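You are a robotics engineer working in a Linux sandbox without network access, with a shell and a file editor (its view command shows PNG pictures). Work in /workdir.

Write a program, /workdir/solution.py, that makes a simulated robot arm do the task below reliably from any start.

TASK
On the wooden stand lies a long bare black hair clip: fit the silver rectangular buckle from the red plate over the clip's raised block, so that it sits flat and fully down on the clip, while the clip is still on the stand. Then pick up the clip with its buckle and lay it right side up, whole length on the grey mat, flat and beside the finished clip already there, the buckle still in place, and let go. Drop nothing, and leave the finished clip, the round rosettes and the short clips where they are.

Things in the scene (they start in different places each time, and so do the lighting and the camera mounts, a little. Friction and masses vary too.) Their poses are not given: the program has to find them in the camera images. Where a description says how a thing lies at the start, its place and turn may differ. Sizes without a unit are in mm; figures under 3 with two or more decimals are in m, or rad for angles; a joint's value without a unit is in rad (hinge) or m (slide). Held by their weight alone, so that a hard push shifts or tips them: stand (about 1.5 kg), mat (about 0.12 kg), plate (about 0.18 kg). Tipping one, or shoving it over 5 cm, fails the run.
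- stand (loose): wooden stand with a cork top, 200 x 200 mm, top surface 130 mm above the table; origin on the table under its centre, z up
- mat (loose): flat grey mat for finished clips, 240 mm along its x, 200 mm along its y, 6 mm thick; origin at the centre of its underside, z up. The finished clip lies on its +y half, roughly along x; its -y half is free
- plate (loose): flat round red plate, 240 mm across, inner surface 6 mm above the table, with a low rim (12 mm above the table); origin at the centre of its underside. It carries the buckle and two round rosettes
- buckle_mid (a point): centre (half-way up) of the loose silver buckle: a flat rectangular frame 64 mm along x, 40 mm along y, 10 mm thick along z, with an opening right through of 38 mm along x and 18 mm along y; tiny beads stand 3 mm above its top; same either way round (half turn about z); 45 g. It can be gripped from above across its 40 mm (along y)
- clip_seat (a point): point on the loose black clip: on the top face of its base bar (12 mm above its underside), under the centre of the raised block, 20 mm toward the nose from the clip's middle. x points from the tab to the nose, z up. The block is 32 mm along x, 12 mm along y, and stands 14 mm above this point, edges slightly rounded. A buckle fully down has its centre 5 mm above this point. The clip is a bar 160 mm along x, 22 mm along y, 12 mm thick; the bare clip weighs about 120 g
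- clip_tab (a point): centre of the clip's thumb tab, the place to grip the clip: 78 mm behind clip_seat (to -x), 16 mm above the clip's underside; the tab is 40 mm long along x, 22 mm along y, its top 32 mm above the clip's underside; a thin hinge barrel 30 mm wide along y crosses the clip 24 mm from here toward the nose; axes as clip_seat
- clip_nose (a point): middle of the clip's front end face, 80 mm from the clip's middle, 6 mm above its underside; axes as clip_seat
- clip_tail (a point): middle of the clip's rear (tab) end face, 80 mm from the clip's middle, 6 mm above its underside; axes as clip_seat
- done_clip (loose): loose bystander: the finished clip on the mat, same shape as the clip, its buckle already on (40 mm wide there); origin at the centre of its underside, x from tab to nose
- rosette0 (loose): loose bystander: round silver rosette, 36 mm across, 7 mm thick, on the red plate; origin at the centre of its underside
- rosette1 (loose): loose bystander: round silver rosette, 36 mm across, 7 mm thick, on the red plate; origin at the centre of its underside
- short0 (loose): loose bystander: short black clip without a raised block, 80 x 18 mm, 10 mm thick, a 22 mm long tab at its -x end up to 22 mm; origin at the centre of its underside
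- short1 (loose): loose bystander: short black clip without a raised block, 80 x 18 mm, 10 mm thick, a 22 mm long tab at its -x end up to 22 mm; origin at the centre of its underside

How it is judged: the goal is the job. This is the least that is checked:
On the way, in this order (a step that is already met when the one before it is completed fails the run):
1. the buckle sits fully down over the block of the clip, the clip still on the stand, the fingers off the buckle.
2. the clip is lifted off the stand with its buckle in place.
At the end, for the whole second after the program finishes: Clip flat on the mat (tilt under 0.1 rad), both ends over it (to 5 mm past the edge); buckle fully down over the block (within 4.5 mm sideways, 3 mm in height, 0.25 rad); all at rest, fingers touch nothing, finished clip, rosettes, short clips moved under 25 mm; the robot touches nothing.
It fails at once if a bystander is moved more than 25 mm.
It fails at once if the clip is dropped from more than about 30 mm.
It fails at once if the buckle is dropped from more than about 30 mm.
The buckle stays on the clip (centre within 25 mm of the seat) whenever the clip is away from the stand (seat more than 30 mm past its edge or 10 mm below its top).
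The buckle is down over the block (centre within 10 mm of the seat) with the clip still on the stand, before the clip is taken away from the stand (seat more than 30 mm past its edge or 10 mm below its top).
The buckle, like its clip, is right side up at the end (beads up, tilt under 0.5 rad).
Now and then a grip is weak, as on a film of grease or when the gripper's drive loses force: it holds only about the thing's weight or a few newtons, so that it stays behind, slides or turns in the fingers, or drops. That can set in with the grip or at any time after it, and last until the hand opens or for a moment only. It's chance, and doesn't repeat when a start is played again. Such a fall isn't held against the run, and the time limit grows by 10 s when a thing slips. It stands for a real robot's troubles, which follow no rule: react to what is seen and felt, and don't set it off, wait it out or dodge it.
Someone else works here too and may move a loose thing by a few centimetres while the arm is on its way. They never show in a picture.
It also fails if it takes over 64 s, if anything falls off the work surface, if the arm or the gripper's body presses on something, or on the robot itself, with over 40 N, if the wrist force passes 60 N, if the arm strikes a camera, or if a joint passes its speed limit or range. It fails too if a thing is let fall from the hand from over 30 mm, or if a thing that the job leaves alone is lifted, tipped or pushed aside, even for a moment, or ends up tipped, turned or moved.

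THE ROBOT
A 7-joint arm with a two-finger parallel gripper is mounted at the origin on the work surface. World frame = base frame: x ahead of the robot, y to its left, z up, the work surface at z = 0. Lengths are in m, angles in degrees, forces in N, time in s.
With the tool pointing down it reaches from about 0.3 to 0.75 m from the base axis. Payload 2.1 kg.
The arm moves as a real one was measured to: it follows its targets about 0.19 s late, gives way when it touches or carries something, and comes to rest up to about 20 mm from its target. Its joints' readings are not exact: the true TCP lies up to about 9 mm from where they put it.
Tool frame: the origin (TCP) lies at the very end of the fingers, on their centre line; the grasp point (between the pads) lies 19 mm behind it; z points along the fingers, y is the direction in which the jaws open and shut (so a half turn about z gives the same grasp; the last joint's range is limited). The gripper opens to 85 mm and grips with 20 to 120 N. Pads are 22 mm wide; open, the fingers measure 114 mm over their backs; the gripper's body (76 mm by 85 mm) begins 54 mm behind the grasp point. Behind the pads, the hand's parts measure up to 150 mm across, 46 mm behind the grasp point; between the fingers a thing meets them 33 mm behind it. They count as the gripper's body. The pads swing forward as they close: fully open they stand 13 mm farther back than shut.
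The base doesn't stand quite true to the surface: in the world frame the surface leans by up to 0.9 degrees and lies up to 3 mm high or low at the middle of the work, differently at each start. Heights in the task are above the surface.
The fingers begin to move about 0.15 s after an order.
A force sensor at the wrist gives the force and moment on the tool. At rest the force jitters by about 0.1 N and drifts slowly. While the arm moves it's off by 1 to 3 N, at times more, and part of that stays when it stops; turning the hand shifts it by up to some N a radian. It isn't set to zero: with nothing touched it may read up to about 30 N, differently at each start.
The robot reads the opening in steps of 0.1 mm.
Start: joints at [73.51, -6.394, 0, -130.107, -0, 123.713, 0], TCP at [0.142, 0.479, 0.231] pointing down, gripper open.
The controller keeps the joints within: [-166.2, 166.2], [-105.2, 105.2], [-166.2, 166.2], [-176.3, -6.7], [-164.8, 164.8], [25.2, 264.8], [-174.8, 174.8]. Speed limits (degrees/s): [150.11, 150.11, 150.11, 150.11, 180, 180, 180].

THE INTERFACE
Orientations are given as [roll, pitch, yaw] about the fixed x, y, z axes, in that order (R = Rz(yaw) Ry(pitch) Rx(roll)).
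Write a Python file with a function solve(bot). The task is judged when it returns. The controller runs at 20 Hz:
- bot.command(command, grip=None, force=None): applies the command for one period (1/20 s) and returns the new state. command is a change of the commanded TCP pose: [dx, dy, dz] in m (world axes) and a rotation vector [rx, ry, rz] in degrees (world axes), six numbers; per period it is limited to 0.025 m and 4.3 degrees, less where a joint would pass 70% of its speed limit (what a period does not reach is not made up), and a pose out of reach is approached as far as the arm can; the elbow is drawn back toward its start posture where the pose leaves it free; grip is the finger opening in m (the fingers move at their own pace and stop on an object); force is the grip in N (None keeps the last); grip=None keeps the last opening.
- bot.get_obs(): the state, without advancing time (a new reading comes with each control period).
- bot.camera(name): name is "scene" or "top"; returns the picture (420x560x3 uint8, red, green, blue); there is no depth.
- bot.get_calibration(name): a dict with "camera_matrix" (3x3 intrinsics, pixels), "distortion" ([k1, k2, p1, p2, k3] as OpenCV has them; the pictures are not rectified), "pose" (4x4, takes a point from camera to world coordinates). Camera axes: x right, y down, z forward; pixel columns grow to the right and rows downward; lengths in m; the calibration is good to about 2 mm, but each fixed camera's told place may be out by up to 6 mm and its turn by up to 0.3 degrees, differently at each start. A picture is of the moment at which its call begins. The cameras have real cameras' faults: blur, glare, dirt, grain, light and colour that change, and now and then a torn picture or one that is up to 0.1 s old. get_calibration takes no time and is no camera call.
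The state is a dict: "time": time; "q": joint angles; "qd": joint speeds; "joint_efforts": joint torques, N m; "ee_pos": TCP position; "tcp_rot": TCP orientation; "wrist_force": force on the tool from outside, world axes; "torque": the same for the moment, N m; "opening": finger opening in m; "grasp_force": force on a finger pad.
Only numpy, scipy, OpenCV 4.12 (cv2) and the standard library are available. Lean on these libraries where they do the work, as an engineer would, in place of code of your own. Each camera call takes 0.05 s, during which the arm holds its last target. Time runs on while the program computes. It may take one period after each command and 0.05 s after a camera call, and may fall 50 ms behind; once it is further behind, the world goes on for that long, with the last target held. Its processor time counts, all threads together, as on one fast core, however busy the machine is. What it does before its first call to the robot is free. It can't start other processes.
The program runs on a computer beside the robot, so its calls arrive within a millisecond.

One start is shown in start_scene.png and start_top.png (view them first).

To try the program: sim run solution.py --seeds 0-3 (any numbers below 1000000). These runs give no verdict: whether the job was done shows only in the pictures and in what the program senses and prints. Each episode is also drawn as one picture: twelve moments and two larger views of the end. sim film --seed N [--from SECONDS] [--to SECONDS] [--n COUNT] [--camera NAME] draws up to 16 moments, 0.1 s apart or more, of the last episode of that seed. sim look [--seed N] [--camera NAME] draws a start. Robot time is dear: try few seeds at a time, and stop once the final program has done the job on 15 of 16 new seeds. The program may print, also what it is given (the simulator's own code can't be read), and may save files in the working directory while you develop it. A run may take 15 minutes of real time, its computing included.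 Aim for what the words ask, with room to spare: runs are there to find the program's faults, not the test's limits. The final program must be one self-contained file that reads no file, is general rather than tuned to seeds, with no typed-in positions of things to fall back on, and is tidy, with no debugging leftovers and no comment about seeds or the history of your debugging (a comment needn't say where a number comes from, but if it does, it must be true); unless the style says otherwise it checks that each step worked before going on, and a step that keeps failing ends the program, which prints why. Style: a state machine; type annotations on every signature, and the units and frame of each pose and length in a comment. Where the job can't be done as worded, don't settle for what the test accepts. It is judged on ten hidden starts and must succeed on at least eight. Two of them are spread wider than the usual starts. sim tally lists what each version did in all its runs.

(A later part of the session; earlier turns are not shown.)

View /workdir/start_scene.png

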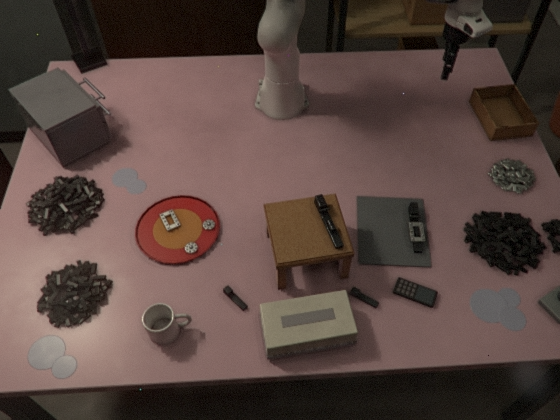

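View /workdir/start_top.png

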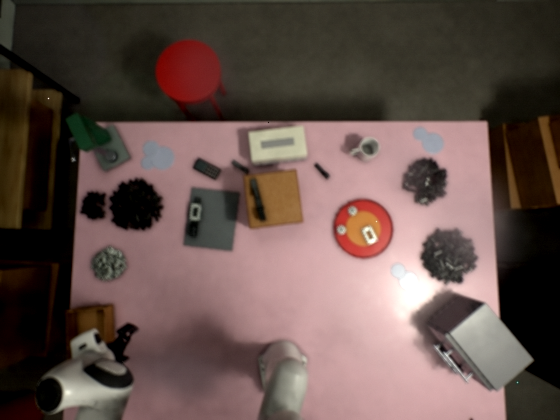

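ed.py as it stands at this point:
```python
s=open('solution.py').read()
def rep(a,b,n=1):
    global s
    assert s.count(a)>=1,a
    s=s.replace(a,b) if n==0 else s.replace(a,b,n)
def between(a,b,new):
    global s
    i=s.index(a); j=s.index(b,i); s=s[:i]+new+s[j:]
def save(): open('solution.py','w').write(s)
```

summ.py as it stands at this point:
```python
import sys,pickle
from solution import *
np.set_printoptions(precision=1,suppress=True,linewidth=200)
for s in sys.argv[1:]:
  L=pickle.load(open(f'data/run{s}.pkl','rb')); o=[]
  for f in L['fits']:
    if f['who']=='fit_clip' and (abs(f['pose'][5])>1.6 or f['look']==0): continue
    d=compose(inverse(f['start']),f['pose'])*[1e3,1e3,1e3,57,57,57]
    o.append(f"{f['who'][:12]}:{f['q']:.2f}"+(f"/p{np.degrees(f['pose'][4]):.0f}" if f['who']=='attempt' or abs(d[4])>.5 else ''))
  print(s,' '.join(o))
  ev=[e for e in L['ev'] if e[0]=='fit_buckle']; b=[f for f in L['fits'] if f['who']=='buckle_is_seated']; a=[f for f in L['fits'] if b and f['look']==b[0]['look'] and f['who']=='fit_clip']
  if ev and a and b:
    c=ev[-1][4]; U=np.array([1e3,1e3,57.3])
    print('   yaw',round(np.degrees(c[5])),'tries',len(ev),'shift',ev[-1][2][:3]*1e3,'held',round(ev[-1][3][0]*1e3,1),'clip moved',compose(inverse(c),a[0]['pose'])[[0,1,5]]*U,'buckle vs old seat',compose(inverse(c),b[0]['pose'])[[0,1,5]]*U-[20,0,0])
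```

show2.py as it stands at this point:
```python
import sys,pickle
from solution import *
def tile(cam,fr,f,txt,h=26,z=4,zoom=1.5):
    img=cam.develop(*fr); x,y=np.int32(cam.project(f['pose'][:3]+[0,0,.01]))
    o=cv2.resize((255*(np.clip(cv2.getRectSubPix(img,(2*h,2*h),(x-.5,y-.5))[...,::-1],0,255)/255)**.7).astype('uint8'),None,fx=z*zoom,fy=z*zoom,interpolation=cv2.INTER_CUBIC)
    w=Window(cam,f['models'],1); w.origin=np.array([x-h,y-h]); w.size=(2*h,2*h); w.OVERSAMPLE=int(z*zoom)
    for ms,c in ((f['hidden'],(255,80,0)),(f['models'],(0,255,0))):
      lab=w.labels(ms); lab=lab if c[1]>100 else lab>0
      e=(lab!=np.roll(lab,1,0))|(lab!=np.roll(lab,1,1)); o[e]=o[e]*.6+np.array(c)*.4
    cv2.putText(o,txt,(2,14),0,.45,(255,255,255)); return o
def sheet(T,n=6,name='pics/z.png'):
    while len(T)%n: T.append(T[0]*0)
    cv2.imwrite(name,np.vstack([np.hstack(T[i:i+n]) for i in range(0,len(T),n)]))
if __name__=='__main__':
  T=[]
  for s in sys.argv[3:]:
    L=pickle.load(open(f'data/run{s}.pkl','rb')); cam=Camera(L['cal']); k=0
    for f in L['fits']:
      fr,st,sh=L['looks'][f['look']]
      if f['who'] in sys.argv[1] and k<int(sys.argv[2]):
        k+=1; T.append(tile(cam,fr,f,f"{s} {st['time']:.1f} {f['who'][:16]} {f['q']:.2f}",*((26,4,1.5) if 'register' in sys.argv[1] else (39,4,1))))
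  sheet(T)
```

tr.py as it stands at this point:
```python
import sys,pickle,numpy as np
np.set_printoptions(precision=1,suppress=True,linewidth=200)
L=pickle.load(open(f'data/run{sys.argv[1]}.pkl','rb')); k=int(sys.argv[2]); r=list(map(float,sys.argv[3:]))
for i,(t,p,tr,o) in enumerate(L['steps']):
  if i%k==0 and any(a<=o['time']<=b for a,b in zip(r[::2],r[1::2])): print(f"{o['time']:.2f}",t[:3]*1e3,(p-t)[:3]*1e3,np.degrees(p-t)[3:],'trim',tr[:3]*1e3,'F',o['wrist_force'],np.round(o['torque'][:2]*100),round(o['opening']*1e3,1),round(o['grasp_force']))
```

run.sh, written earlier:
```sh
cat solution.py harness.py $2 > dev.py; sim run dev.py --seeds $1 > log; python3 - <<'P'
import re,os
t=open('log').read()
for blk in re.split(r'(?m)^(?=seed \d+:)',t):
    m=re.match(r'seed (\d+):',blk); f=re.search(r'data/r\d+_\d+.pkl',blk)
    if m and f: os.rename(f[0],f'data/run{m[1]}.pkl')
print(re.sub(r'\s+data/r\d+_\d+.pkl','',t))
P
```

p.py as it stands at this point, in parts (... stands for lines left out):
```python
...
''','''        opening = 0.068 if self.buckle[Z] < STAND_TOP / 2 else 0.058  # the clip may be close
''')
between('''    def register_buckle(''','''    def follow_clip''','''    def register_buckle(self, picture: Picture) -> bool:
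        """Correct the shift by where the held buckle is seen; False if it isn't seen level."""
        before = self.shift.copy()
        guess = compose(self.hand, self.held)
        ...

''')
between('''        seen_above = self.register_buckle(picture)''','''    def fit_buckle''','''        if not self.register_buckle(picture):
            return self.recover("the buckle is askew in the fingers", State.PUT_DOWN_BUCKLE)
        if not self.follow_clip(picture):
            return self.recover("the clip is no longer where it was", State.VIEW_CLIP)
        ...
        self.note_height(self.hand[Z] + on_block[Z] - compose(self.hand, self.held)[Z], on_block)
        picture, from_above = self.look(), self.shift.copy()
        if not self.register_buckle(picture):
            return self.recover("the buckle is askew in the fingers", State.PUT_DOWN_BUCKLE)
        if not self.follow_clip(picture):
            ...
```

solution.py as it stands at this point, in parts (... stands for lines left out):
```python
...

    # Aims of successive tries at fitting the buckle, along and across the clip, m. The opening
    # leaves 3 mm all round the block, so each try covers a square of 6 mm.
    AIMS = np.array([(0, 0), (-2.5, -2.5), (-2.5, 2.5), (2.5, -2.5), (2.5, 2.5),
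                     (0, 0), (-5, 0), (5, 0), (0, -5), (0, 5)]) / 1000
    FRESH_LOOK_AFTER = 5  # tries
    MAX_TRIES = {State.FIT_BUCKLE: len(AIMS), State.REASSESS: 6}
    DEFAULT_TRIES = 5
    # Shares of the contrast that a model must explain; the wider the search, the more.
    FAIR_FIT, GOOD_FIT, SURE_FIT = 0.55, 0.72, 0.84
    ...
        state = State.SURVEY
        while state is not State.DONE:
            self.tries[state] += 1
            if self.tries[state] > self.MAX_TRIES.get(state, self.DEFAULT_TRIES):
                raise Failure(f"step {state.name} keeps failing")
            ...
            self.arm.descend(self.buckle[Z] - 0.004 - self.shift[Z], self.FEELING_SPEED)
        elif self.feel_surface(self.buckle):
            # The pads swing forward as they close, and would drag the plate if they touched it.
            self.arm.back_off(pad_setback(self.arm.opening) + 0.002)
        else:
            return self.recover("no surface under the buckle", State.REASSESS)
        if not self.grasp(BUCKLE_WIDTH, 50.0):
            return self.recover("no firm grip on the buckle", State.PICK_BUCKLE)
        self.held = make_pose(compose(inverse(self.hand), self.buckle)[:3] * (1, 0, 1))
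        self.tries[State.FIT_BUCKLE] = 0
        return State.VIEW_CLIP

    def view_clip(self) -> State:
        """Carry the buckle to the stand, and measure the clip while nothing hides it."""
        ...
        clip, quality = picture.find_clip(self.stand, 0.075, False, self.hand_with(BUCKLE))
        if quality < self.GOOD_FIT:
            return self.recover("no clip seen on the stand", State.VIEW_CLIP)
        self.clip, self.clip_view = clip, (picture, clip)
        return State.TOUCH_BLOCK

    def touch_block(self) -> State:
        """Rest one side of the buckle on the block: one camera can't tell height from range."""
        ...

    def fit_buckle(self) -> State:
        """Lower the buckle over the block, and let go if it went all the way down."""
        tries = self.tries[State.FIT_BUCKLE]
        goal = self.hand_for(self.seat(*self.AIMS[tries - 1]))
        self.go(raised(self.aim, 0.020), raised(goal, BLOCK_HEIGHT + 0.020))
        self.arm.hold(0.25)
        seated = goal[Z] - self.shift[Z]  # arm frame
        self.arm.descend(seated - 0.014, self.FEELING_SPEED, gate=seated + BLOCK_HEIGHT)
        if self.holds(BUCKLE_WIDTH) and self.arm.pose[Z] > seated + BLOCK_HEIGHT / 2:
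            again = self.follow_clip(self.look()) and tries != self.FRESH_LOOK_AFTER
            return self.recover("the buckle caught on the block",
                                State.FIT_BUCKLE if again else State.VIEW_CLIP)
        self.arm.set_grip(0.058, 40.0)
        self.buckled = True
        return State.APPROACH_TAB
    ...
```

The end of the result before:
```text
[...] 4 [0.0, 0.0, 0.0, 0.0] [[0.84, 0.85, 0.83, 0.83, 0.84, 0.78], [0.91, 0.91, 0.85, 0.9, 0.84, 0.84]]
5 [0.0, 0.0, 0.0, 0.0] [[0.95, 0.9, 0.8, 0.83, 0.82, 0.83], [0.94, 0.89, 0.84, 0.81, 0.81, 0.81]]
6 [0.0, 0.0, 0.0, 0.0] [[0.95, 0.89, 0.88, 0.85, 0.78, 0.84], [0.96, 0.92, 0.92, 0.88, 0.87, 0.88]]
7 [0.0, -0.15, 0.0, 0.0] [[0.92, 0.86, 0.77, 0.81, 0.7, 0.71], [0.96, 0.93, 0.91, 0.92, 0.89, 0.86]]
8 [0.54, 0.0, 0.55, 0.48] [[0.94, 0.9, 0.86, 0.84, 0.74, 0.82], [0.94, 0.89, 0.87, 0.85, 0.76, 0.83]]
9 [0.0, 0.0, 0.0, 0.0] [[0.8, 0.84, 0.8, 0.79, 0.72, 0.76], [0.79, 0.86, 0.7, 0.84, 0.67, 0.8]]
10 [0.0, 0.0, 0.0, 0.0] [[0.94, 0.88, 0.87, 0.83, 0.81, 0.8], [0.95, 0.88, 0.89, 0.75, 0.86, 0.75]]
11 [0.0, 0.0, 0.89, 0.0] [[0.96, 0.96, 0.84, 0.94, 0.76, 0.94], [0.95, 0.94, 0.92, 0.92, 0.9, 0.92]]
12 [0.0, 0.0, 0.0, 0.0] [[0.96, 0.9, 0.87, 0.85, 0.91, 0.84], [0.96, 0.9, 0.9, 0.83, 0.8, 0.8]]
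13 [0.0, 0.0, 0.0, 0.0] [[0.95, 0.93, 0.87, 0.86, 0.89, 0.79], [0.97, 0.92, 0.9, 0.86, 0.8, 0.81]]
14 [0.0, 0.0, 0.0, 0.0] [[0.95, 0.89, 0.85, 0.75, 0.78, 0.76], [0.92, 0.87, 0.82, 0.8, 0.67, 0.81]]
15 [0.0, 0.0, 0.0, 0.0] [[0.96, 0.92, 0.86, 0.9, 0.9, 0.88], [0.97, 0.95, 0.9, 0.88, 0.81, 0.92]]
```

```bash
cd /workdir && python3 - <<'E'
import pickle
from solution import *
np.set_printoptions(precision=1,suppress=True,linewidth=200)
for s in range(16):
    L=pickle.load(open(f'data/run{s}.pkl','rb')); ev={e[0]:e for e in L['ev'][::-1]}
    a,b=ev['touch_block'],ev['fit_buckle']; p=[f for f in L['fits'] if f['who']=='find_buckle'][0]['pose']
    print(s,'dz %.1f'%((b[2]-a[2])[2]*1e3),'shift plate',a[2][:3]*1e3,'stand',b[2][:3]*1e3,'dist',(b[4]-p)[:2]*1e3,'held',b[3][:3]*1e3, 'mat dz', (L['ev'][-1][5][2]*1e3).round(1))
E
```

```text
0 dz -2.4 shift plate [-16.4   4.3  -3. ] stand [-22.   10.3  -5.5] dist [ 23.9 368.3] held [-5.2  0.   0.3] mat dz 15.5
1 dz -0.7 shift plate [ 3.8  5.4 -1.6] stand [ 8.1  8.4 -2.4] dist [-121.3 -365. ] held [-8.   0.   0.4] mat dz 14.0
2 dz 5.2 shift plate [-9.4 11.8 -4.2] stand [ 3.9 10.8  1. ] dist [  62.8 -444.5] held [ 8.1 -0.   0.6] mat dz 279.3
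3 dz 2.9 shift plate [0.7 6.3 3.3] stand [10.4  9.   6.2] dist [ -83.2 -263.3] held [-5.2 -0.   0.5] mat dz 7.6
4 dz 0.5 shift plate [-16.3   9.7  -4.4] stand [-9.1  6.9 -3.9] dist [ -44.1 -207.4] held [0.7 0.  0. ] mat dz 14.2
5 dz -6.1 shift plate [ 1.3 -0.3  3. ] stand [-10.8   3.5  -3. ] dist [ 95.  554.7] held [ 0.5  0.  -0.4] mat dz 7.9
6 dz 0.0 shift plate [ 1.1  4.1 -4.3] stand [-9.6  7.1 -4.3] dist [ 34.9 670.4] held [6.7 0.  0.1] mat dz 11.6
7 dz -9.7 shift plate [-11.5  10.   -2.1] stand [-17.8   7.2 -11.8] dist [ 30.5 344.2] held [ 2.8 -0.   0.2] mat dz 13.4
8 dz 1.8 shift plate [ 7.9  2.1 -2.3] stand [13.1  3.9 -0.6] dist [ 89.4 309.5] held [-0.1 -0.  -0.5] mat dz 8.8
9 dz 3.3 shift plate [-8.3  6.6 -1.5] stand [-4.2  6.7  1.8] dist [ 88.1 300.6] held [ 2.9  0.  -0.5] mat dz 10.2
10 dz -0.9 shift plate [-1.7  8.4 -3.3] stand [-7.  12.5 -4.2] dist [-130.2  348.3] held [ 4.6  0.  -4.2] mat dz 8.2
11 dz 3.0 shift plate [-3.6  2.5 -0. ] stand [-6.4  1.2  2.9] dist [119.6 354.2] held [-5.6 -0.  -4.2] mat dz 3.7
12 dz 4.8 shift plate [ 4.3  6.8 -1.9] stand [ 4.2 -0.2  2.9] dist [-116.1  278.5] held [ 2.4 -0.  -4.1] mat dz 11.9
13 dz -0.5 shift plate [-4.7  9.8 -1.7] stand [-11.7   5.6  -2.2] dist [-99.6 459. ] held [-2.8 -0.  -4.2] mat dz 10.2
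14 dz 7.8 shift plate [-8.4 11.  -8.3] stand [ 2.2  9.8 -0.5] dist [-155.6 -269.9] held [ 3.6  0.  -4.6] mat dz 6.0
15 dz 4.7 shift plate [-0.3 12.3 -2. ] stand [-0.9  9.9  2.7] dist [-14.4 310.7] held [-4.  -0.  -4.2] mat dz 8.7
```

```bash
cd /workdir && python3 - <<'E'
import pickle,numpy as np
for s in range(10,16):
    L=pickle.load(open(f'data/run{s}.pkl','rb')); t=[e[1] for e in L['ev'] if e[0]=='view_clip'][-1]
    S=[(p[2]*1e3,o['opening']*1e3,tg[2]*1e3) for tg,p,_,o in L['steps'] if t-1.5<o['time']<=t+.01]
    z0=min(z for z,_,_ in S); i=[z for z,_,_ in S].index(z0)
    print(s,' '.join(f"{z-z0:.1f}"+(f"({o:.0f})" if o<67 else '') for z,o,_ in S[i:]),'| target',round(S[-1][2]-z0,1))
E
```

```text
10 0.0 0.0 0.0 0.2 0.4 0.8 1.3 1.7 2.0 2.3 2.5 2.7 3.0 3.3 3.8 4.3 4.9 5.5 6.1 6.7 7.3 7.9 8.4 8.8(62) 9.1(55) 9.2(47) 9.3(40) 10.6(38) 11.4(38) | target 16.3
11 0.0 0.0 0.2 0.6 1.3 1.9 2.4 2.7 2.9 2.9 2.9 3.0 3.3 3.6 4.1 4.7 5.2 5.9 6.5 7.2 7.8 8.3 8.8(62) 9.0(55) 9.2(47) 9.2(40) 10.6(38) 11.4(38) | target 16.3
12 0.0 0.1 0.5 0.9 1.4 1.8 2.1 2.3 2.5 2.7 2.9 3.3 3.7 4.2 4.8 5.4 6.0 6.6 7.2 7.8 8.3 8.8(62) 9.0(55) 9.2(47) 9.2(40) 10.6(38) 11.3(38) | target 16.3
13 0.0 0.0 0.0 0.1 0.5 1.2 1.9 2.5 2.8 3.0 3.0 3.1 3.1 3.3 3.6 4.0 4.5 5.1 5.7 6.4 7.0 7.6 8.2 8.6(62) 8.9(55) 9.1(47) 9.1(40) 10.6(38) 11.4(38) | target 16.3
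14 0.0 0.0 0.0 0.1 0.4 0.8 1.3 1.7 2.0 2.2 2.5 2.6 2.9 3.3 3.7 4.2 4.8 5.4 6.0 6.6 7.2 7.8 8.3 8.7(62) 9.0(55) 9.1(47) 9.2(40) 10.7(38) 11.6(38) | target 16.3
15 0.0 0.0 0.0 0.0 0.1 0.6 1.3 2.0 2.6 3.0 3.1 3.2 3.3 3.3 3.5 3.8 4.1 4.5 5.1 5.7 6.3 6.9 7.6 8.1 8.6(62) 8.9(55) 9.0(47) 9.1(40) 10.6(38) 11.5(38) | target 16.3
```

```bash
cd /workdir && cat > p.py <<'E'
from ed import *
rep("self.arm.back_off(pad_setback(self.arm.opening) + 0.002)","self.arm.back_off(pad_setback(self.arm.opening) - pad_setback(BUCKLE_WIDTH) + 0.002)")
between('''    AIMS = np.array''','''    DEFAULT_TRIES''','''    AIMS = np.array([(0, 0), (-2.5, -2.5), (-2.5, 2.5), (2.5, -2.5), (2.5, 2.5)]) / 1000
    MAX_TRIES = {State.PUT_DOWN_BUCKLE: 2, State.REASSESS: 6}
''')
rep('''        tries = self.tries[State.FIT_BUCKLE]
        goal = self.hand_for(self.seat(*self.AIMS[tries - 1]))''','''        tries = self.tries[State.FIT_BUCKLE]
        goal = self.hand_for(self.seat(*self.AIMS[tries - 1]))''')
between('''            again = self.follow_clip''','''        self.arm.set_grip(0.058''','''            if tries == len(self.AIMS):
                return self.recover("the buckle won't go over the block", State.PUT_DOWN_BUCKLE)
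            if not self.follow_clip(self.look()):
                return self.recover("the clip is no longer where it was", State.VIEW_CLIP)
            return self.recover("the buckle caught on the block", State.FIT_BUCKLE)
''')
rep('''        self.clip, self.clip_view = clip, (picture, clip)
''','''        self.clip, self.clip_view = clip, (picture, clip)
        self.tries[State.FIT_BUCKLE] = 0
''')
rep('''        self.tries[State.FIT_BUCKLE] = 0
        return State.VIEW_CLIP
''','''        return State.VIEW_CLIP
''')
rep('"the buckle is askew in the fingers"','"the held buckle doesn\'t look right"',0)
rep("False if it isn't seen level.","False if it isn't.")
save()
E
python3 p.py
cat > f3.py <<'E'

# fault: forced put-down; then clip droops on lift (weak grip, retightened)
_tb_=Job.touch_block; _n=Counter()
def tb(self):
    r=_tb_(self); _n['t']+=1
    return State.PUT_DOWN_BUCKLE if _n['t']==1 else r
Job.touch_block=tb
E
cat > f4.py <<'E'

# fault: clip droops a lot in the carry
_cc=Job.carry_clip; _n=Counter()
def cc(self):
    _n['c']+=1
    if _n['c']==1:
        self.go(raised(self.aim,0.09)); self.arm.settle(); self.arm.loosen(12.); t0=np.array(self.arm.state['torque'][:2])
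        for i in range(40):
            if self.arm.state['grasp_force']<6.5: break
            self.arm.grip+=0.00003; self.arm.hold(.1)
        self.arm.hold(.05); print('weak',self.arm.state['grasp_force'],self.arm.state['time']); self.arm.set_grip(0,100)
    return _cc(self)
Job.carry_clip=cc
E
cat > f5.py <<'E'

# fault: buckle let go on top of the block, 6 mm off
_fb=Job.fit_buckle; _n=Counter()
def fb(self):
    _n['c']+=1
    if _n['c']==1:
        g=self.hand_for(self.seat(0.004,0.006)); self.go(raised(self.aim,.02),raised(g,.034)); self.feel(g[Z]+.014)
        self.arm.set_grip(0.058,40.); self.buckled=True; return State.APPROACH_TAB
    return _fb(self)
Job.fit_buckle=fb
E
bash run.sh 16 f3.py; bash run.sh 17 f4.py; bash run.sh 18 f5.py; python3 summ.py 16 17 18
```

```text
seed 16: ran (55.49 s, 4.79 s of it while the program computed)
  peaks (forces smoothed over 0.04 s; joint_speed as a share of its limit): {'wrist_N': 8.21, 'joint_speed': 0.42}
  printed:
    40.6 s: the held clip is not clear in the picture; going by touch
    48.2 s: the clip is not to be seen lying upright
    49.4 s: the clip is not to be seen lying upright
    50.6 s: the clip is not to be seen lying upright
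    51.5 s: the clip is not to be seen lying upright
    52.4 s: the clip is not to be seen lying upright
    53.5 s: the clip is not to be seen lying upright
    Stopped: step REASSESS keeps failing
    survey@0.0 pick_buckle@0.1 view_clip@7.2 touch_block@9.7 put_down_buckle@13.5 pick_buckle@19.8 view_clip@24.1 touch_block@25.8 fit_buckle@29.5 approach_tab@32.8 pick_clip@34.2 carry_clip@37.2 lay_clip@40.6 reassess@46.0 reassess@48.2 reassess@49.4 reassess@50.6 reassess@51.5 reassess@52.4
seed 16 drawn, picture: /workdir/pics/film_36_16.png
1 run

seed 17: ran (44.03 s, 1.13 s of it while the program computed)
  peaks (forces smoothed over 0.04 s; joint_speed as a share of its limit): {'wrist_N': 7.37, 'joint_speed': 0.63}
  printed:
    23.1 s: the clip slipped out
    weak 4.6104697056580335 32.05
    34.1 s: the clip has turned in the fingers
    Done: the clip lies on the mat with its buckle on.
    survey@0.0 pick_buckle@0.1 view_clip@8.9 touch_block@11.6 fit_buckle@14.9 approach_tab@18.8 pick_clip@20.1 reassess@23.1 approach_tab@25.6 pick_clip@27.1 carry_clip@32.4 lay_clip@34.1 reassess@40.2
seed 17 drawn, picture: /workdir/pics/film_37_17.png
1 run

seed 18: ran (25.52 s, 2.57 s of it while the program computed)
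  peaks (forces smoothed over 0.04 s; joint_speed as a share of its limit): {'wrist_N': 6.97, 'joint_speed': 0.34}
  printed:
    17.8 s: the buckle is not on its seat
    19.5 s: the buckle is not to be seen
    20.2 s: the buckle is not to be seen
    21.0 s: the buckle is not to be seen
    21.9 s: the buckle is not to be seen
    22.8 s: the buckle is not to be seen
    23.7 s: the buckle is not to be seen
    Stopped: step REASSESS keeps failing
    survey@0.0 pick_buckle@0.1 view_clip@8.2 touch_block@11.4 approach_tab@16.4 reassess@17.8 reassess@19.5 reassess@20.2 reassess@21.0 reassess@21.9 reassess@22.8
seed 18 drawn, picture: /workdir/pics/film_38_18.png
1 run

16 find_buckle:0.97 register_fin:0.94 find_buckle:0.97 fit_clip:0.95 register_buc:0.94 <genexpr>:0.95 <genexpr>:0.96 register_buc:0.97 <genexpr>:0.95 <genexpr>:0.95 register_fin:0.84 find_buckle:0.95 fit_clip:0.96 register_buc:0.93 <genexpr>:0.95 <genexpr>:0.96 register_buc:0.97 <genexpr>:0.95 <genexpr>:0.95 fit_clip:0.93 buckle_is_se:0.97 attempt:0.92/p-2 attempt:0.92/p-1 attempt:0.38/p5 attempt:0.65/p-5 attempt:0.32/p-5 attempt:0.65/p-5 attempt:0.16/p13 attempt:0.64/p-3 attempt:0.34/p29 attempt:0.60/p-2 attempt:0.36/p36 attempt:0.24/p27 attempt:0.42/p64 attempt:0.38/p80 attempt:0.43/p66 attempt:0.37/p80 attempt:0.38/p69 attempt:0.37/p85 fit_clip:0.87 fit_clip:0.74 fit_clip:-0.28 fit_clip:-1.37 fit_clip:0.87 fit_clip:0.93 fit_clip:0.87 fit_clip:0.72 fit_clip:-0.30 fit_clip:-0.53 fit_clip:0.26 fit_clip:0.87 fit_clip:-0.11 fit_clip:0.87 fit_clip:0.71 fit_clip:-0.27 fit_clip:0.27 fit_clip:0.87 fit_clip:0.09 fit_clip:0.87 fit_clip:0.73 fit_clip:-0.27 fit_clip:-0.47 fit_clip:0.26 fit_clip:0.87 fit_clip:-0.10 fit_clip:0.87 fit_clip:0.72 fit_clip:-0.26 fit_clip:-0.60 fit_clip:0.20 fit_clip:0.87 fit_clip:-0.11 fit_clip:0.87 fit_clip:0.72 fit_clip:-0.25 fit_clip:-0.67 fit_clip:0.87 fit_clip:-0.09
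   yaw 12 tries 1 shift [-1.5  8.6 -1.3] held 4.3 clip moved [0.4 0.5 0.4] buckle vs old seat [0.7 2.2 0.7]
17 find_buckle:0.97 register_fin:0.93 find_buckle:0.97 fit_clip:0.97 register_buc:0.97 <genexpr>:0.97 <genexpr>:0.98 register_buc:0.96 <genexpr>:0.86 <genexpr>:0.91 fit_clip:0.97 buckle_is_se:0.98 attempt:0.90/p13 attempt:0.96/p-5 fit_clip:0.97 fit_clip:0.97 buckle_is_se:0.98 attempt:0.96/p-2 attempt:0.96/p-2 attempt:0.73/p10 attempt:0.93/p45 fit_clip:0.91
   yaw 4 tries 1 shift [2.8 4.8 0.4] held 6.7 clip moved [0.8 0.1 0.2] buckle vs old seat [1.1 0.6 1. ]
18 find_buckle:0.97 register_fin:0.67 find_buckle:0.96 fit_clip:0.95 register_buc:0.89 <genexpr>:0.95 <genexpr>:0.96 register_buc:0.92 <genexpr>:0.87 <genexpr>:0.92 fit_clip:0.90 buckle_is_se:0.87 fit_clip:-0.43 fit_clip:0.91 find_buckle:0.41 find_buckle:0.63 find_buckle:0.43 fit_clip:0.67 fit_clip:0.90 find_buckle:0.44 find_buckle:0.60 find_buckle:0.45 fit_clip:0.42 fit_clip:0.90 find_buckle:0.44 find_buckle:0.58 find_buckle:0.43 fit_clip:0.40 fit_clip:0.90 find_buckle:0.44 find_buckle:0.31 find_buckle:0.43 fit_clip:0.43 fit_clip:0.90 find_buckle:0.43 find_buckle:0.59 find_buckle:0.44 fit_clip:0.43 fit_clip:0.90 find_buckle:0.42 find_buckle:0.61 find_buckle:0.44
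```

View /workdir/pics/film_36_16.png

```bash
cd /workdir && python3 - <<'E'
from show2 import *
T=[]
for s,sel in ((16,lambda f,t:t>40 and t<48.5 and f['q']>.62),(17,lambda f,t:t>22 and f['q']>.85),(18,lambda f,t:t>17 and t<19.6 and f['q']>.55)):
    L=pickle.load(open(f'data/run{s}.pkl','rb')); cam=Camera(L['cal']); done=set()
    for f in L['fits']:
        fr,st,sh=L['looks'][f['look']]; key=(f['look'],f['who'],round(f['q'],1))
        if not sel(f,st['time']) or key in done: continue
        done.add(key); g=dict(f)
        if f['who']=='attempt': g['pose']=compose(f['pose'],make_pose((.04,0,0)))
        T.append(tile(cam,fr,g,f"{s} {st['time']:.1f} {f['who'][:9]} {f['q']:.2f} p{np.degrees(f['pose'][4]):.0f}",42,4,1))
sheet(T[:20],5)
E
python3 tr.py 17 2 21.5 23.2; python3 tr.py 17 3 35.5 40.3
```

View /workdir/pics/z.png

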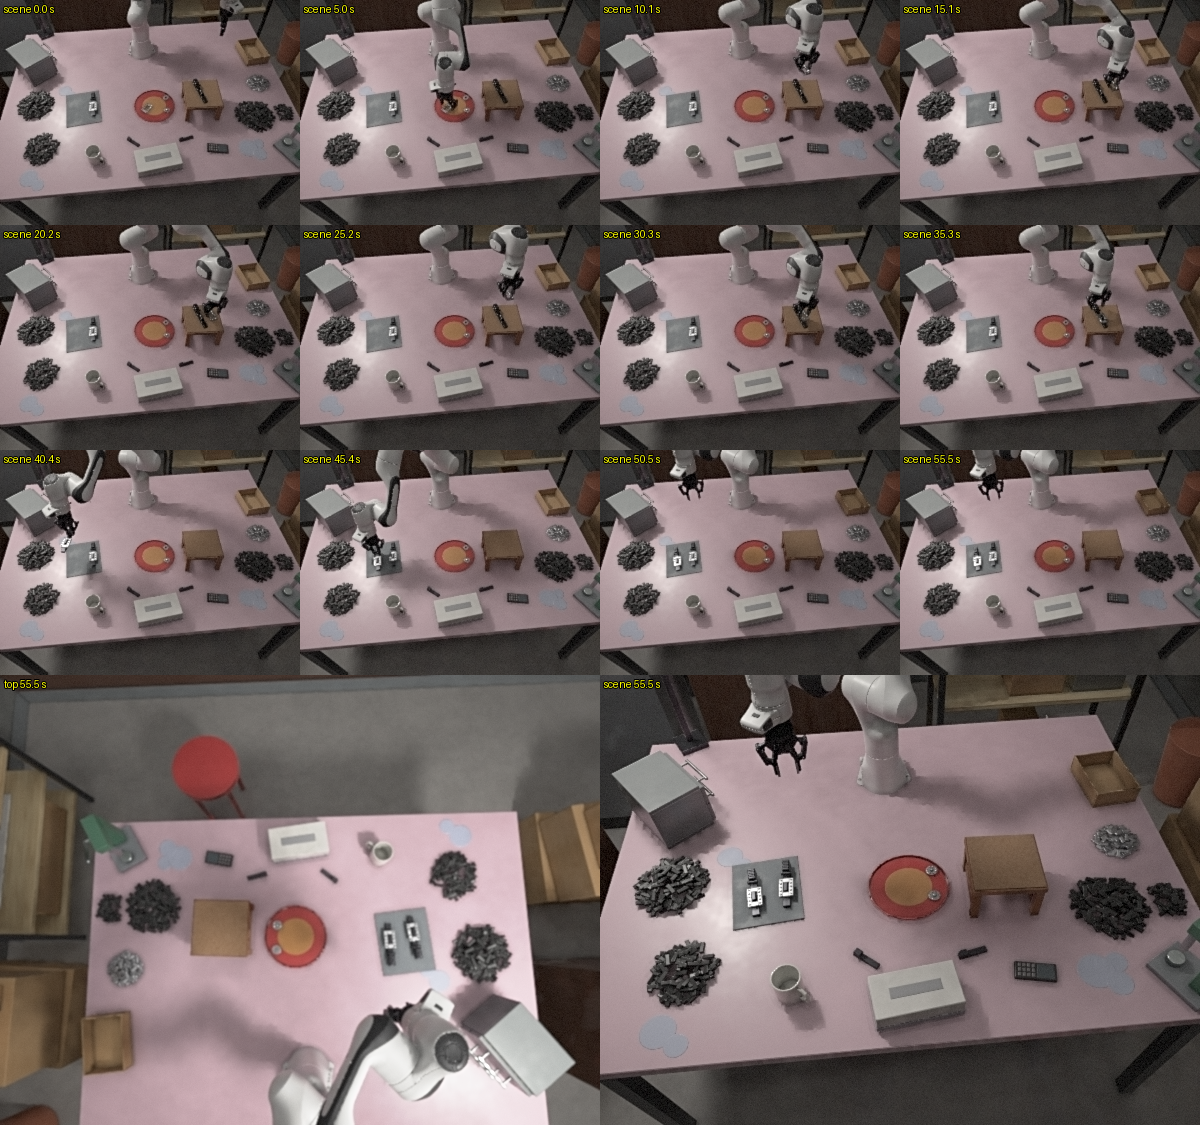

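```text
21.58 [449.2 -41.9 133.8] [-0.3  0.1  7. ] [ 0.  -0.1  0. ] trim [1.2 2.  0. ] F [ 8.4  1.1 -2.8] [10. 29.] 56.0 0
21.68 [449.2 -41.9 131. ] [-0.3  0.1  7. ] [ 0.1 -0.   0. ] trim [1.3 2.  0. ] F [ 8.6  1.1 -2.9] [10. 29.] 56.0 0
21.78 [449.2 -41.9 131. ] [-0.2  0.1  4.2] [ 0.1 -0.   0. ] trim [1.3 2.  0. ] F [ 8.3  1.3 -2.7] [ 8. 31.] 56.0 0
21.88 [449.2 -41.9 131. ] [-0.2  0.1  2. ] [0.1 0.  0. ] trim [1.3 2.  0. ] F [ 8.6  1.4 -3. ] [ 9. 28.] 50.1 0
21.98 [449.2 -41.9 131. ] [-0.3  0.1  0.9] [0.1 0.1 0. ] trim [1.3 2.  0. ] F [ 8.8  1.2 -3.1] [10. 30.] 35.3 0
22.08 [449.2 -41.9 131. ] [-0.2  0.1  0.8] [0.1 0.1 0. ] trim [1.3 2.  0. ] F [ 3.5  1.1 10.5] [ 12. 169.] 20.9 75
22.18 [449.2 -41.9 132.7] [-0.1  0.1 -0.8] [0.1 0.  0. ] trim [1.3 2.  0. ] F [ 8.5  1.3 -2.4] [11. 33.] 20.6 99
22.28 [449.2 -41.9 143.6] [ -0.1   0.1 -11.7] [0.1 0.  0. ] trim [1.3 2.  0. ] F [ 8.7  1.4 -1.9] [13. 26.] 20.6 99
22.38 [449.2 -41.9 158.3] [  0.1   0.1 -26. ] [ 0.1 -0.   0. ] trim [1.3 2.  0. ] F [ 8.   1.3 -4.2] [11. 35.] 21.8 10
22.48 [449.2 -41.9 169.3] [  1.9  -0.1 -32.9] [ 0.  -0.4  0. ] trim [1.3 2.  0. ] F [ 8.5  1.1 -3.6] [18. 32.] 21.9 5
22.58 [449.2 -41.9 171. ] [  3.6  -0.2 -24.9] [-0.  -0.6  0. ] trim [1.3 2.  0. ] F [ 8.7  1.2 -3.1] [20. 32.] 21.9 3
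22.68 [449.2 -41.9 171. ] [  5.2  -0.4 -13.7] [-0.1 -0.9  0. ] trim [1.3 2.  0. ] F [ 8.9  1.7 -2.6] [19. 31.] 21.8 3
22.78 [449.2 -41.9 171. ] [ 5.6 -0.5 -6.7] [-0.2 -1.3  0. ] trim [1.3 2.  0. ] F [ 8.5  1.2 -2.1] [ 8. 31.] 17.3 0
22.88 [449.2 -41.9 171. ] [ 5.7 -0.5 -3.9] [-0.2 -1.5  0. ] trim [1.3 2.  0. ] F [ 8.1  1.  -2.5] [10. 34.] 1.4 0
35.58 [575.7 210.8 147.2] [-21.   -1.9   8.7] [0.1 0.1 1.7] trim [1.2 2.2 0. ] F [ 8.   1.5 -4. ] [10. 39.] 20.6 98
35.73 [597.8 210.8 128.7] [-35.5  -2.5  22.2] [ 0.2 -0.1  1.4] trim [1.2 2.2 0. ] F [ 7.7  1.2 -3.9] [ 8. 42.] 20.6 98
35.88 [611.5 210.8 117.3] [-31.9  -3.   19.5] [ 0.4 -0.2  0.7] trim [1.2 2.2 0. ] F [ 8.   1.2 -3.8] [ 7. 35.] 20.6 98
36.03 [611.9 210.8 115.4] [-15.4  -3.1   3.2] [0.4 0.  0.1] trim [1.7 2.7 0. ] F [ 9.3  1.2 -5.1] [ 5. 23.] 20.6 98
36.18 [611.9 210.8 113. ] [-7.6 -1.8 -5.3] [ 0.4  0.3 -0.1] trim [3.1 4.  0. ] F [ 6.8 -0.1  1.9] [-32.  43.] 20.6 99
36.33 [611.9 210.8 112.2] [-3.8  1.1 -3.1] [ 0.4 -0.1  0.1] trim [3.6 4.  0. ] F [ 8.9  1.5 -4.2] [ 9. 29.] 20.6 98
36.48 [611.9 210.8 109.8] [-4.2  2.6 -1.2] [ 0.3 -0.1  0.3] trim [5.  3.2 0. ] F [ 8.5  1.3 -4. ] [ 6. 32.] 20.6 98
36.63 [611.9 210.8 107.4] [-3.2  2.4  0.7] [ 0.2 -0.2  0.3] trim [6.5 1.9 0. ] F [ 8.1  1.6 -2.9] [14. 35.] 20.6 98
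36.78 [611.9 210.8 105. ] [-1.3  1.4  2.7] [ 0.1 -0.3  0.2] trim [7.7 0.9 0. ] F [ 8.3  1.7 -1.6] [16. 35.] 20.6 98
36.93 [611.9 210.8 107.5] [ 0.7  0.6 -0. ] [ 0.1 -0.4  0.1] trim [7.7 0.9 0. ] F [ 7.6  1.5 -1. ] [20. 35.] 20.6 98
37.08 [611.9 210.8 107.5] [1.8 0.3 0.1] [ 0.  -0.4  0. ] trim [7.7 0.9 0. ] F [ 7.9  1.4 -2.2] [18. 33.] 20.6 98
37.23 [611.9 210.8 107.5] [ 1.9  0.2 -0.1] [-0.  -0.4  0. ] trim [7.7 0.9 0. ] F [ 8.1  1.6 -2.3] [15. 34.] 21.8 16
37.38 [604.6 210.8  97.6] [9.2 0.3 9.6] [-0.1 -0.5  0.1] trim [7.7 0.9 0. ] F [ 7.9  1.4 -1.6] [12. 37.] 21.8 16
37.53 [593.6 210.8  82.8] [19.3  0.7 22.9] [-0.1 -0.4  0.2] trim [7.7 0.9 0. ] F [7.7 1.1 3.2] [-8. 40.] 21.8 16
37.68 [590.8 210.8  79. ] [16.4  2.  17.3] [-0.1 -0.6  0.4] trim [7.7 0.9 0. ] F [7.  1.2 1.3] [ 6. 36.] 21.8 16
37.83 [581.3 210.8  65.9] [18.4  2.3 19.4] [-0.2 -0.3  0.7] trim [7.7 0.9 0. ] F [ 8.   1.1 -0.3] [ 9. 31.] 21.8 15
37.98 [575.7 210.8  58.2] [17.2  2.1 15.7] [-0.2 -0.4  0.9] trim [7.7 0.9 0. ] F [ 7.4  1.  -0.9] [14. 27.] 21.8 15
38.13 [570.8 210.8  47.4] [14.6  1.9 14.7] [-0.2 -0.3  1.1] trim [7.7 0.9 0. ] F [ 7.7  2.1 -1.4] [17. 23.] 21.8 14
38.28 [564.7 210.8  33.8] [15.9  1.8 19. ] [-0.2 -0.3  1.3] trim [7.7 0.9 0. ] F [ 8.3  1.3 -0.5] [17. 20.] 21.8 14
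38.43 [564.4 210.8  31.2] [10.9  1.8  9.4] [-0.1 -0.4  1.4] trim [7.2 0.6 0. ] F [ 8.4  2.  -2.8] [23.  3.] 21.8 14
38.58 [564.4 210.8  28.2] [8.2 1.6 4.5] [-0.2 -0.2  1.4] trim [ 5.8 -0.2  0. ] F [ 8.2  2.  -2.5] [28.  8.] 21.8 14
38.73 [564.4 210.8  25.2] [7.4 0.9 4.8] [-0.2 -0.1  1.3] trim [ 4.3 -0.9  0. ] F [ 8.6  2.  -2.2] [30.  9.] 21.8 14
38.88 [564.4 210.8  22.2] [ 6.9 -0.2  6.4] [-0.3 -0.2  1.1] trim [ 2.9 -1.2  0. ] F [ 8.8  1.8 -1.5] [24.  2.] 21.8 14
39.03 [564.4 210.8  19.2] [ 5.9 -1.1  7. ] [-0.3 -0.2  0.8] trim [ 1.5 -0.9  0. ] F [ 8.7  1.8 -1.9] [24. -1.] 21.8 14
39.18 [564.4 210.8  16.2] [ 4.7 -1.5  6.9] [-0.2 -0.2  0.6] trim [ 0.  -0.3  0. ] F [ 9.1  1.9 -1.9] [22. -3.] 21.8 14
39.33 [564.4 210.8  13.2] [ 3.5 -1.5  6.6] [-0.2 -0.1  0.3] trim [-1.4  0.5  0. ] F [ 9.3  1.9 -2. ] [21. -4.] 21.8 14
39.48 [564.4 210.8  10.2] [ 2.3 -1.2  6.6] [-0.1 -0.   0.1] trim [-2.8  1.2  0. ] F [ 9.5  1.8 -1.9] [12. -8.] 21.8 14
39.63 [564.4 210.8   7.2] [ 1.3 -0.8  6.8] [ 0.  -0.  -0.1] trim [-3.7  1.7  0. ] F [6.7 0.3 2.7] [-16.  56.] 21.8 15
39.78 [564.4 210.8  14.1] [ 1.3 -0.7  0. ] [ 0.  -0.  -0.2] trim [-3.7  1.7  0. ] F [8.5 0.8 2. ] [-8. 22.] 21.8 14
39.93 [564.4 210.8  14.1] [ 1.3 -0.7  0. ] [ 0.  -0.  -0.2] trim [-3.7  1.7  0. ] F [9.  0.9 0.2] [-1.  8.] 21.8 14
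40.08 [564.4 210.8  14.1] [-0.2 -0.3 -0.9] [ 0.   0.1 -0.2] trim [-3.7  1.7  0. ] F [ 8.5  1.1 -2.8] [10. 28.] 42.6 0
40.23 [564.4 210.8  15.9] [-1.   0.1 -3.1] [ 0.   0.2 -0.2] trim [-3.7  1.7  0. ] F [ 8.7  1.3 -2.7] [10. 30.] 45.0 0
```

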